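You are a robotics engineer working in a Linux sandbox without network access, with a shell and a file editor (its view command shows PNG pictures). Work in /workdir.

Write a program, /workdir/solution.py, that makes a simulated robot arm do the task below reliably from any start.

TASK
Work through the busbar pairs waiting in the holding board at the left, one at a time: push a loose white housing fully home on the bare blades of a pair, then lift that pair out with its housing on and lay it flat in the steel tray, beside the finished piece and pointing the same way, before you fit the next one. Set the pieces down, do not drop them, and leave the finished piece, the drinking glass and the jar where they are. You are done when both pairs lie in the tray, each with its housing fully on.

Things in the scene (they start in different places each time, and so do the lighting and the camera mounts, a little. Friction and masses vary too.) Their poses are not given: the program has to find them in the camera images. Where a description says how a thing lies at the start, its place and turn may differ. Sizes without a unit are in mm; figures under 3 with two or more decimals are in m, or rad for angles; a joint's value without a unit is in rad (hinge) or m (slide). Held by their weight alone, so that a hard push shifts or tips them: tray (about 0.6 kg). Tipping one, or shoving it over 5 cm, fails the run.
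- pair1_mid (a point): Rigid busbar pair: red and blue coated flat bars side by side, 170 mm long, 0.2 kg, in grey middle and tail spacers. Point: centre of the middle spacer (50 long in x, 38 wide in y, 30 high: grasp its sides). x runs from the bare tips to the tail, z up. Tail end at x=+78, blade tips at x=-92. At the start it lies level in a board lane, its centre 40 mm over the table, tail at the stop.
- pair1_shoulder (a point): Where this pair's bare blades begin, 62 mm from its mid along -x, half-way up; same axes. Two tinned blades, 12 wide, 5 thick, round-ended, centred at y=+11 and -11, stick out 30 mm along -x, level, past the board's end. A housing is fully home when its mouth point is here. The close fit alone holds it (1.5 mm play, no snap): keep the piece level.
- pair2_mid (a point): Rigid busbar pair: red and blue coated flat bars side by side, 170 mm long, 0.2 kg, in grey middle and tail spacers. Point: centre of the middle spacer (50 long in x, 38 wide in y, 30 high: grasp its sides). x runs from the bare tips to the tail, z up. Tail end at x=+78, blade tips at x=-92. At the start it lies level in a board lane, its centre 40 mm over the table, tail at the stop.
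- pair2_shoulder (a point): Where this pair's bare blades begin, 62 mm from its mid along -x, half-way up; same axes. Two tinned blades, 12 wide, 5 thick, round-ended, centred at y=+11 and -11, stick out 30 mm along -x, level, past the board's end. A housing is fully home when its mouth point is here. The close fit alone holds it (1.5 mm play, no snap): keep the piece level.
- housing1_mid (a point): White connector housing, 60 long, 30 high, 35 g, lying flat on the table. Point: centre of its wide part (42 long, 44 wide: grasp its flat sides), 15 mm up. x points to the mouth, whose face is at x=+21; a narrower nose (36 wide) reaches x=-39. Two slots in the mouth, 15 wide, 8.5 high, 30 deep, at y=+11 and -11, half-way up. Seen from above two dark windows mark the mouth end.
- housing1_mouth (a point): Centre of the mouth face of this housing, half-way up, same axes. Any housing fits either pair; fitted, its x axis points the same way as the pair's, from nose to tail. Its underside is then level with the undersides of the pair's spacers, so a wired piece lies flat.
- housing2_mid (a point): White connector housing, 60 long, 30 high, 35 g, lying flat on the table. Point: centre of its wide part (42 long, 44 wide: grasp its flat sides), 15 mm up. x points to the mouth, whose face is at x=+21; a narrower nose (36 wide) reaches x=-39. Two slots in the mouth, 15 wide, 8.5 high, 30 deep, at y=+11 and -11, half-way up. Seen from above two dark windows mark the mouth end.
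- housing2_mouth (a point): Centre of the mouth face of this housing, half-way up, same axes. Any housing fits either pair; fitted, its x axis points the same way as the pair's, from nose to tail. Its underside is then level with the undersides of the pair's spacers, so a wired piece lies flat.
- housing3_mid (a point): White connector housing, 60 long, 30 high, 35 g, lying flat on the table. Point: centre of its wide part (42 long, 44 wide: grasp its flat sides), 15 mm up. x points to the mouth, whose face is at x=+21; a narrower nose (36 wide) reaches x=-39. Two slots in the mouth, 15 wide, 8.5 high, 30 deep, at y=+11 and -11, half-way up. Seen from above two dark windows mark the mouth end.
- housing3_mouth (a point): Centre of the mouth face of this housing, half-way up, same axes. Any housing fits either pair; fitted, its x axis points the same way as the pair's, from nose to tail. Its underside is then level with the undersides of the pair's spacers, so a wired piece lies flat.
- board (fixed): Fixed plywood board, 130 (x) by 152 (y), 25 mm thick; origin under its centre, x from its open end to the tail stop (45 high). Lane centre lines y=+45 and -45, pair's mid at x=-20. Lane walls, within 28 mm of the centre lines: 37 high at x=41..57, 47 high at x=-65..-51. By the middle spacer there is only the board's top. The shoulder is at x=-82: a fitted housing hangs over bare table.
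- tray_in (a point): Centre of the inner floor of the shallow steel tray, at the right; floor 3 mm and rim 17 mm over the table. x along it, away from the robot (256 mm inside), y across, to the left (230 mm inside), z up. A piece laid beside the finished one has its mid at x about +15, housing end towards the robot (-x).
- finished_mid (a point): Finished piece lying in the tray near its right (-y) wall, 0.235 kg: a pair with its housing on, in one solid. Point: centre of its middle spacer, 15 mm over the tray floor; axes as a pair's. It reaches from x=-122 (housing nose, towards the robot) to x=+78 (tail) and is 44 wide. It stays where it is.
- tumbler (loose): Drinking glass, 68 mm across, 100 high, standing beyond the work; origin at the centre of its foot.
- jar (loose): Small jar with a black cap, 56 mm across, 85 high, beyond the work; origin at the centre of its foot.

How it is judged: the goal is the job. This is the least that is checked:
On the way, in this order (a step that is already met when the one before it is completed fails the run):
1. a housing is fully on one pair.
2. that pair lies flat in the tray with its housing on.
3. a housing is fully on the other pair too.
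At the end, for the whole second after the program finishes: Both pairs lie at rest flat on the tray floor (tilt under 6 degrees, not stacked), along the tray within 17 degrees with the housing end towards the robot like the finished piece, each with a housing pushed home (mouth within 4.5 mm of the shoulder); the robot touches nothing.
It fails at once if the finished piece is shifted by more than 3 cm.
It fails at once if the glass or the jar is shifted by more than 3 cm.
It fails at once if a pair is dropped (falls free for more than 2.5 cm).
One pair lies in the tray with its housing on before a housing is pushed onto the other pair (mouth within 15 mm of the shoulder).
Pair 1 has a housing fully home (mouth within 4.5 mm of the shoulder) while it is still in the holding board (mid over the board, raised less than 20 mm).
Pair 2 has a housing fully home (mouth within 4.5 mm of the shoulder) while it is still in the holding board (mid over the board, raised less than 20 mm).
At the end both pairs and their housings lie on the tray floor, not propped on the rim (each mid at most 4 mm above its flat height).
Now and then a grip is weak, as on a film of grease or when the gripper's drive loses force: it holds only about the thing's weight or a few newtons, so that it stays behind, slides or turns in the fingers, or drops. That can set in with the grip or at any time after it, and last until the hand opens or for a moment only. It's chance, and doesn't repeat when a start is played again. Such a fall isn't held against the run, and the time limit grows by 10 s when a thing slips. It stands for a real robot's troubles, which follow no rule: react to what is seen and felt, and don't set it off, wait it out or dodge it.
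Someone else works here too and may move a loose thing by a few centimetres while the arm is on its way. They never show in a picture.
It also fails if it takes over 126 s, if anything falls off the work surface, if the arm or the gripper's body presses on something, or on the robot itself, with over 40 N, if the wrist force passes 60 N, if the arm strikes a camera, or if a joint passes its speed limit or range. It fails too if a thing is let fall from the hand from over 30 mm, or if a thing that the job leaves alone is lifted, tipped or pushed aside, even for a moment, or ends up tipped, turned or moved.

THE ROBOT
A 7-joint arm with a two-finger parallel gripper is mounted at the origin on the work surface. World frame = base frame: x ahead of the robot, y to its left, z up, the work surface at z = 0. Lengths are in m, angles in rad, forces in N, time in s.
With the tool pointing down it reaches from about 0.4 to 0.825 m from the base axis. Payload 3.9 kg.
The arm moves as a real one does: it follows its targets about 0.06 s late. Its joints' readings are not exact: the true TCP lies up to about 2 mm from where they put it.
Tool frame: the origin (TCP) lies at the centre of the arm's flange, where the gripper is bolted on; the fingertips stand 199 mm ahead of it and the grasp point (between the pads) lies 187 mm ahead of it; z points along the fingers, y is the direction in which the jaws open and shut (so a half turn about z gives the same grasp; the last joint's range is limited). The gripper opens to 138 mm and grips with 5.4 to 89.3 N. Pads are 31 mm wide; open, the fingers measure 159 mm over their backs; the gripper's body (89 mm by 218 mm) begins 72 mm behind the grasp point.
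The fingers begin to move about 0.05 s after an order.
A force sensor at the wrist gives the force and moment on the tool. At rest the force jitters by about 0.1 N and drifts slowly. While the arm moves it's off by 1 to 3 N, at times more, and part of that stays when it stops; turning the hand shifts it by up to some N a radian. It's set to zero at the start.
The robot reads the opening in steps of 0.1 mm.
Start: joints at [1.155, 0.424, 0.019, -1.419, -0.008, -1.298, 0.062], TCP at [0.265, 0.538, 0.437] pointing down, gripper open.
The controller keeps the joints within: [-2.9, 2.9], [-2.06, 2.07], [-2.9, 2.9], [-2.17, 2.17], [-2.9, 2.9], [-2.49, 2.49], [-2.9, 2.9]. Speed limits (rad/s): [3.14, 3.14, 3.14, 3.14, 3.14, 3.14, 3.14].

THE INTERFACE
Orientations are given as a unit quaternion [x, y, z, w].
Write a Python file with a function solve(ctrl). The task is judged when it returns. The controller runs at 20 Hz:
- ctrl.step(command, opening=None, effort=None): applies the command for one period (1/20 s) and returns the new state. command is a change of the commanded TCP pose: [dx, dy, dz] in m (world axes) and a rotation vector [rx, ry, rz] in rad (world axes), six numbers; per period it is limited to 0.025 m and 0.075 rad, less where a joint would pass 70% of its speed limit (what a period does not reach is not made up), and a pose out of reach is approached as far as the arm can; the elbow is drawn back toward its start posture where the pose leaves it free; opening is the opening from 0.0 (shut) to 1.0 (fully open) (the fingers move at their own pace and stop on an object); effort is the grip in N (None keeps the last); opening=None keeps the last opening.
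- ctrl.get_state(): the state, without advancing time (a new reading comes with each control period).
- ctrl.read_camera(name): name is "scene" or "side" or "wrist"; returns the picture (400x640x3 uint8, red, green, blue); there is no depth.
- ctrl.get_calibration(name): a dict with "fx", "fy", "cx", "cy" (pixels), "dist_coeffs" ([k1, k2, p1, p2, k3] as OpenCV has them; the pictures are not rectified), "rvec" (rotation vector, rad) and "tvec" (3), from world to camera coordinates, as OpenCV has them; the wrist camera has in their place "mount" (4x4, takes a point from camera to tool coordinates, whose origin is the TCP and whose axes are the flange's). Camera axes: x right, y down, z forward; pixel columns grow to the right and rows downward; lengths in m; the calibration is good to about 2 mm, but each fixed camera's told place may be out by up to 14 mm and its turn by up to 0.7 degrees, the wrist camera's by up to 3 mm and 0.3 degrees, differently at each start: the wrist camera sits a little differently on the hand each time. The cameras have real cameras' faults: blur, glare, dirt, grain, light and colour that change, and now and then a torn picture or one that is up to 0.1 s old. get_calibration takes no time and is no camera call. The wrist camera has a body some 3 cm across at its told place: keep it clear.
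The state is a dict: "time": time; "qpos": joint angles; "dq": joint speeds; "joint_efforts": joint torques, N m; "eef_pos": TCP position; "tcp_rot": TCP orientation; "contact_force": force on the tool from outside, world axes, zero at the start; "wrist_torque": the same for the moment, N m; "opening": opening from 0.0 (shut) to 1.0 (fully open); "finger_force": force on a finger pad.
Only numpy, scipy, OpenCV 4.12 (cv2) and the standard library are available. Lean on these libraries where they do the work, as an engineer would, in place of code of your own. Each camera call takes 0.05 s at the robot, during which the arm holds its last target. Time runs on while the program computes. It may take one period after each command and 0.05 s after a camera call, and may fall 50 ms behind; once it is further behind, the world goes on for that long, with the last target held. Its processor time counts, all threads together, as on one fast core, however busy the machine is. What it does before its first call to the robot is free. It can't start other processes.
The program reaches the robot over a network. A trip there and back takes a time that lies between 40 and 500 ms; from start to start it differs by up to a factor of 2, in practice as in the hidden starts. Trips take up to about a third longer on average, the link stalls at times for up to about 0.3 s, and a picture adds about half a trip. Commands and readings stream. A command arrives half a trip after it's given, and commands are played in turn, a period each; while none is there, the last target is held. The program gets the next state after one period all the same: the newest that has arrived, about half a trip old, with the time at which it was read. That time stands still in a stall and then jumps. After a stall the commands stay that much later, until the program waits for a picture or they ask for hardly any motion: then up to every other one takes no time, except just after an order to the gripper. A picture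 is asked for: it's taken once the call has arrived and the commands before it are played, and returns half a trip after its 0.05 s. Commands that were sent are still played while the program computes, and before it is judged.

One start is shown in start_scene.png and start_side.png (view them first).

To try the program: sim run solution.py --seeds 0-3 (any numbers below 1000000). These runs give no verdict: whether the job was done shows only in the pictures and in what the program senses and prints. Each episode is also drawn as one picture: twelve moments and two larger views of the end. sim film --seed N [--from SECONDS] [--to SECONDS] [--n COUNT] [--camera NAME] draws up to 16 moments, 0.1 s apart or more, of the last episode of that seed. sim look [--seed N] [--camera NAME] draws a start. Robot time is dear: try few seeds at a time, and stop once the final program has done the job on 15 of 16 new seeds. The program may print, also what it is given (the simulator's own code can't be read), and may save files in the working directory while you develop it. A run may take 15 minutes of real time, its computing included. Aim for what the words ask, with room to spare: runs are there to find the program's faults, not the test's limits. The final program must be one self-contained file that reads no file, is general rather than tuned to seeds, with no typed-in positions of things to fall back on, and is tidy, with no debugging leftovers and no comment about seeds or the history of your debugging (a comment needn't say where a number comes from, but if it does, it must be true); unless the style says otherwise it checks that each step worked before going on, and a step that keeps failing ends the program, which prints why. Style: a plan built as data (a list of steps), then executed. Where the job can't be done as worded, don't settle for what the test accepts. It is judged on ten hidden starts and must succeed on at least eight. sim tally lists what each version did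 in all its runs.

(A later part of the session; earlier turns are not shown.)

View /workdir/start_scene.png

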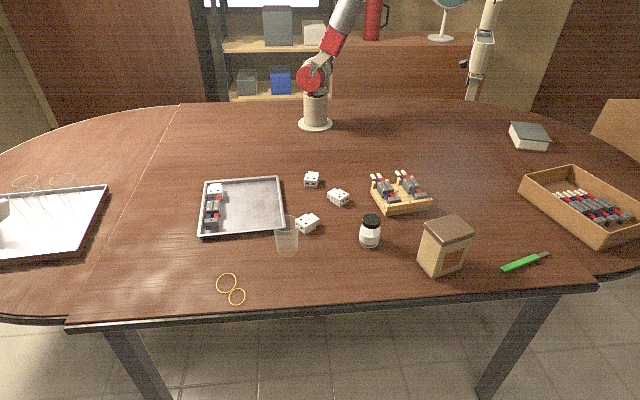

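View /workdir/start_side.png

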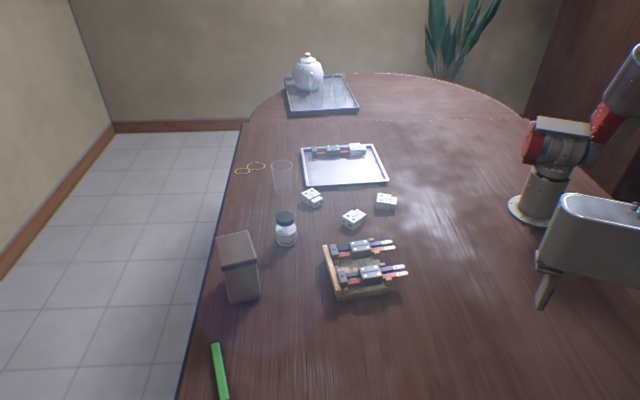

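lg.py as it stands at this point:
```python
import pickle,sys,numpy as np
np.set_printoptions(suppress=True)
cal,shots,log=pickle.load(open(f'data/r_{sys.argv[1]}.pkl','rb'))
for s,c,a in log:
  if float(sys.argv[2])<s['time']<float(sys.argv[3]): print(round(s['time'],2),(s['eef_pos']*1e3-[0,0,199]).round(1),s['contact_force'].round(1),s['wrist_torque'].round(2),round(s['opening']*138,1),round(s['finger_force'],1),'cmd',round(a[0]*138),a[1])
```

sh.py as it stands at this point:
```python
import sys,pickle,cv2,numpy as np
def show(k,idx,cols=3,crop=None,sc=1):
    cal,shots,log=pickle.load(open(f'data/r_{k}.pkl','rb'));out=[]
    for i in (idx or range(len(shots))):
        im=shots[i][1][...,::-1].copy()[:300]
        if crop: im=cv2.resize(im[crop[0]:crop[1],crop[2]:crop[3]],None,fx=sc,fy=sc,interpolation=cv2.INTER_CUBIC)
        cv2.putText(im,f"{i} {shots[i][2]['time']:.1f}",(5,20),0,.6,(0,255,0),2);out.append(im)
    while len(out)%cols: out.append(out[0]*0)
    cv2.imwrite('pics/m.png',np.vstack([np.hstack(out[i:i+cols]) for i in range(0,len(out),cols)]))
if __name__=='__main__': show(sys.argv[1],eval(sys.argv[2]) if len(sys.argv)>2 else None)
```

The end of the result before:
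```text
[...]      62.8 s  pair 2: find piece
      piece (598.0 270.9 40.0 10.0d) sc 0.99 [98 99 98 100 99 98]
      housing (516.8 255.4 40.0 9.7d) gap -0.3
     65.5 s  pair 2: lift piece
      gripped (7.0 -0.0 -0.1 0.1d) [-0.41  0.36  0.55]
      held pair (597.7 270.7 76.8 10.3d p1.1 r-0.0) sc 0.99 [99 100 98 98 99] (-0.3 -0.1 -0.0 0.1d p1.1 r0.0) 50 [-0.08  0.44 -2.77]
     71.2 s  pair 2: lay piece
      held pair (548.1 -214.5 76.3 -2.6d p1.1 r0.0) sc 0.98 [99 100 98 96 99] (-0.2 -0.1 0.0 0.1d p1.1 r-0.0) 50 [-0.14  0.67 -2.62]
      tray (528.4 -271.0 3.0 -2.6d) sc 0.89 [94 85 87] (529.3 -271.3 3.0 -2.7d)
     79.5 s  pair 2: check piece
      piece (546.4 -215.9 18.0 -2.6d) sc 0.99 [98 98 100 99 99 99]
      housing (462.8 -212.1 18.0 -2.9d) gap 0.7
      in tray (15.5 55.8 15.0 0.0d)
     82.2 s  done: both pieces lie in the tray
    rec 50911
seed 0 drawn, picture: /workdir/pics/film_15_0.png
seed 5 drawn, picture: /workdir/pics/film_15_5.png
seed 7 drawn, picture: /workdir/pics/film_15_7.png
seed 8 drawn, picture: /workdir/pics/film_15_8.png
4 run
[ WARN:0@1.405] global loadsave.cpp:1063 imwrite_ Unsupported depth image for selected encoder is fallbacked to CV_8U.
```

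```bash
cd /workdir; python3 lg.py 57057 57.3 61 | cut -c1-80; python3 -c "
import pickle
from sh import *
cal,shots,log=pickle.load(open('data/r_57057.pkl','rb'))
t=[s[2]['time'] for s in shots];print([(i,round(x,1)) for i,x in enumerate(t)])
show(57057,[2,4]+[i for i,x in enumerate(t) if 50<x<66],4,(150,290,255,365),4)"
```

View /workdir/pics/m.png

```text
57.38 [440.6 326.3  42.4] [ 0.4 -0.4 -0.3] [-0.04 -0.03 -0.  ] 43.8 35.0 cmd 0 3
57.42 [440.6 326.3  42.4] [ 0.4 -0.4 -0.2] [-0.03 -0.02 -0.  ] 43.8 35.0 cmd 0 3
57.48 [440.6 326.3  42.4] [ 0.4 -0.4 -0.3] [-0.02 -0.04  0.01] 43.8 35.0 cmd 0 3
57.52 [440.6 326.3  42.4] [ 0.4 -0.3 -0.2] [-0.03 -0.02 -0.  ] 43.8 35.0 cmd 0 3
57.58 [440.6 326.3  42.4] [ 0.3 -0.4 -0.2] [-0.02 -0.03 -0.01] 43.8 35.0 cmd 0 3
57.59 [440.6 326.3  42.4] [ 0.4 -0.4 -0.3] [-0.02 -0.03 -0.  ] 43.8 35.0 cmd 0 3
57.61 [440.6 326.3  42.4] [ 0.4 -0.4 -0.2] [-0.01 -0.03  0.  ] 43.8 35.0 cmd 0 3
57.66 [440.6 326.3  42.4] [ 0.4 -0.4 -0.2] [-0.03 -0.03 -0.  ] 43.8 35.0 cmd 0 3
57.71 [440.6 326.3  42.4] [ 0.4 -0.3 -0.2] [-0.02 -0.03  0.  ] 43.8 35.0 cmd 0 3
57.81 [440.6 326.3  42.4] [ 0.4 -0.3 -0.5] [-0.   -0.05 -0.02] 43.8 35.0 cmd 0 3
57.87 [441.  326.6  42.6] [-0.  -0.3 -0.2] [-0.02 -0.    0.  ] 43.8 35.0 cmd 0 3
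57.92 [441.9 326.7  42.6] [-0.4 -0.6 -0.3] [-0.05  0.04 -0.01] 43.8 35.0 cmd 0 3
57.97 [443.5 326.7  42.6] [ 0.3 -0.6 -0.6] [-0.04 -0.04 -0.01] 43.8 35.0 cmd 0 3
58.02 [445.4 326.9  42.8] [ 0.5 -0.2 -0.1] [-0.02 -0.03  0.01] 43.8 35.0 cmd 0 3
58.08 [446.9 326.8  42.8] [ 0.2 -0.4 -0.5] [-0.02 -0.03  0.  ] 43.8 35.0 cmd 0 3
58.09 [447.4 326.8  42.8] [ 0.4 -0.4 -0.1] [-0.03 -0.02  0.  ] 43.8 35.0 cmd 0 3
58.12 [448.2 326.7  42.9] [ 0.3 -0.3  0. ] [-0.03 -0.04 -0.02] 43.8 35.0 cmd 0 3
58.17 [449.6 326.4  42.9] [ 0.3 -0.3 -0.1] [-0.02 -0.03 -0.  ] 43.8 35.0 cmd 0 3
58.22 [451.  326.2  42.9] [-0.2 -0.4 -0.3] [-0.03 -0.02 -0.  ] 43.8 35.0 cmd 0 3
58.29 [453.1 325.8  42.9] [ 0.2 -0.3 -0.2] [-0.03 -0.02 -0.01] 43.8 35.0 cmd 0 3
58.34 [454.4 325.6  42.9] [ 0.4 -0.  -0.7] [-0.02 -0.02 -0.01] 43.8 35.0 cmd 0 3
58.38 [455.6 325.4  42.9] [ 0.3 -0.2 -0.8] [-0.02 -0.03 -0.01] 43.8 35.0 cmd 0 3
58.43 [456.8 325.1  42.9] [ 0.3 -0.1 -0.4] [-0.02 -0.02  0.  ] 43.8 35.0 cmd 0 3
58.52 [458.5 324.6  43. ] [ 0.4 -0.2 -0.7] [-0.03 -0.04  0.01] 43.8 35.0 cmd 0 3
58.58 [459.1 324.4  42.9] [ 0.1 -0.3 -0.5] [-0.03 -0.02 -0.01] 43.8 35.0 cmd 0 3
58.6 [459.4 324.3  42.9] [-0.1 -0.  -0.3] [ 0.02  0.08 -0.01] 43.8 35.0 cmd 0 35
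58.6 [459.4 324.3  42.9] [-0.1 -0.  -0.3] [ 0.02  0.08 -0.01] 43.8 35.0 cmd 0 35
58.63 [459.5 324.2  42.9] [-0.2 -0.3 -0.4] [-0.    0.05  0.01] 43.8 35.0 cmd 0 3
58.68 [459.8 324.2  42.9] [ 0.1 -0.1 -0.3] [-0.    0.06  0.01] 43.8 35.0 cmd 0 3
58.83 [460.4 325.2  42.8] [-0.8 -0.6  0.3] [-0.06  0.17 -0.01] 43.8 35.0 cmd 0 3
58.86 [460.7 325.6  42.9] [-1.1  0.2  0.1] [-0.01  0.21 -0.03] 43.8 35.0 cmd 0 3
58.91 [461.4 325.6  42.9] [-0.8 -0.2  0.1] [-0.01  0.19 -0.01] 43.8 35.0 cmd 0 3
58.96 [461.8 325.4  42.8] [-2.1 -0.4  0.8] [ 0.05  0.48 -0.03] 43.8 35.0 cmd 0 3
59.02 [462.2 325.5  42.7] [-3.7 -0.   1.8] [ 0.04  0.81 -0.02] 43.8 35.0 cmd 0 3
59.08 [462.5 325.5  42.7] [-5.2  0.2  2.6] [ 0.04  1.11 -0.02] 43.8 35.0 cmd 0 3
59.11 [462.6 325.5  42.6] [-6.1  0.1  3.4] [ 0.07  1.31 -0.02] 43.8 35.0 cmd 0 3
59.13 [462.8 325.5  42.6] [-6.7  0.2  3.7] [ 0.08  1.42 -0.02] 43.8 35.0 cmd 0 3
59.21 [463.2 325.5  42.5] [-8.   0.4  4.9] [ 0.11  1.71 -0.02] 43.8 35.0 cmd 0 3
59.27 [463.6 325.5  42.5] [-9.6  0.4  5.4] [ 0.12  2.05 -0.02] 43.8 35.0 cmd 0 3
59.33 [464.2 325.5  42.3] [-12.4   0.6   6.7] [ 0.19  2.56 -0.01] 43.8 35.0 cmd 
59.36 [464.6 325.5  42.2] [-13.9   1.    7.6] [0.25 2.91 0.01] 43.8 35.0 cmd 0 3
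59.41 [465.2 325.5  42. ] [-16.2   1.1   9.4] [ 0.29  3.4  -0.01] 43.8 35.0 cmd 
59.46 [465.8 325.5  41.9] [-18.3   1.4   9.8] [ 0.32  3.9  -0.01] 43.8 35.0 cmd 
59.48 [466.1 325.5  41.7] [-19.5   1.7  10.8] [ 0.41  4.08 -0.02] 43.8 35.0 cmd 
59.51 [466.4 325.6  41.6] [-20.7   1.8  11.5] [ 0.43  4.34 -0.03] 43.8 35.0 cmd 
60.36 [464.9 326.6  40.4] [-3.5 -0.3 -0.9] [ 0.05  0.8  -0.  ] 43.8 35.0 cmd 0 3
60.38 [464.9 326.5  40.5] [-3.6 -0.2 -0.9] [ 0.07  0.83 -0.01] 43.8 35.0 cmd 0 3
60.42 [464.7 326.4  40.9] [-3.6  0.  -1.1] [ 0.08  0.81 -0.  ] 43.8 35.0 cmd 0 3
60.48 [464.6 326.3  41.2] [-3.7  0.2 -1. ] [ 0.08  0.84 -0.01] 43.8 35.0 cmd 0 3
60.55 [464.5 326.1  41.6] [-4.   0.2 -1.2] [0.08 0.87 0.01] 43.8 35.0 cmd 0 35.0
60.6 [464.4 326.   41.8] [-4.   0.4 -1.1] [0.08 0.88 0.01] 43.8 35.0 cmd 0 35.0
60.62 [464.4 325.9  41.9] [-4.   0.3 -1.2] [0.1  0.89 0.01] 43.8 35.0 cmd 0 35.0
60.67 [464.4 325.9  42. ] [-4.   0.2 -1.2] [0.09 0.91 0.01] 43.8 35.0 cmd 0 35.0
60.71 [464.4 325.9  42. ] [-4.1  0.3 -1.2] [0.09 0.91 0.01] 43.8 35.0 cmd 0 35.0
60.71 [464.4 325.9  42. ] [-4.1  0.3 -1.2] [0.09 0.91 0.01] 43.8 35.0 cmd 0 35.0
60.84 [463.8 325.   42.2] [-3.3  0.2 -1.4] [0.08 0.76 0.  ] 43.8 35.0 cmd 0 35.0
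60.91 [462.7 324.1  42.6] [-0.9 -0.5 -1.2] [0.   0.26 0.01] 43.8 35.0 cmd 0 35.0
60.96 [461.3 323.8  43.2] [ 0.3 -0.7  0. ] [-0.05 -0.03 -0.01] 43.8 35.0 cmd 0 3
[(0, 5.0), (1, 9.6), (2, 12.8), (3, 17.1), (4, 19.1), (5, 23.4), (6, 26.8), (7, 30.4), (8, 32.4), (9, 37.9), (10, 44.4), (11, 48.1), (12, 51.4), (13, 54.8), (14, 57.3), (15, 60.3), (16, 63.6), (17, 65.3), (18, 69.6), (19, 72.6), (20, 76.6), (21, 78.4), (22, 83.7), (23, 89.5)]
```

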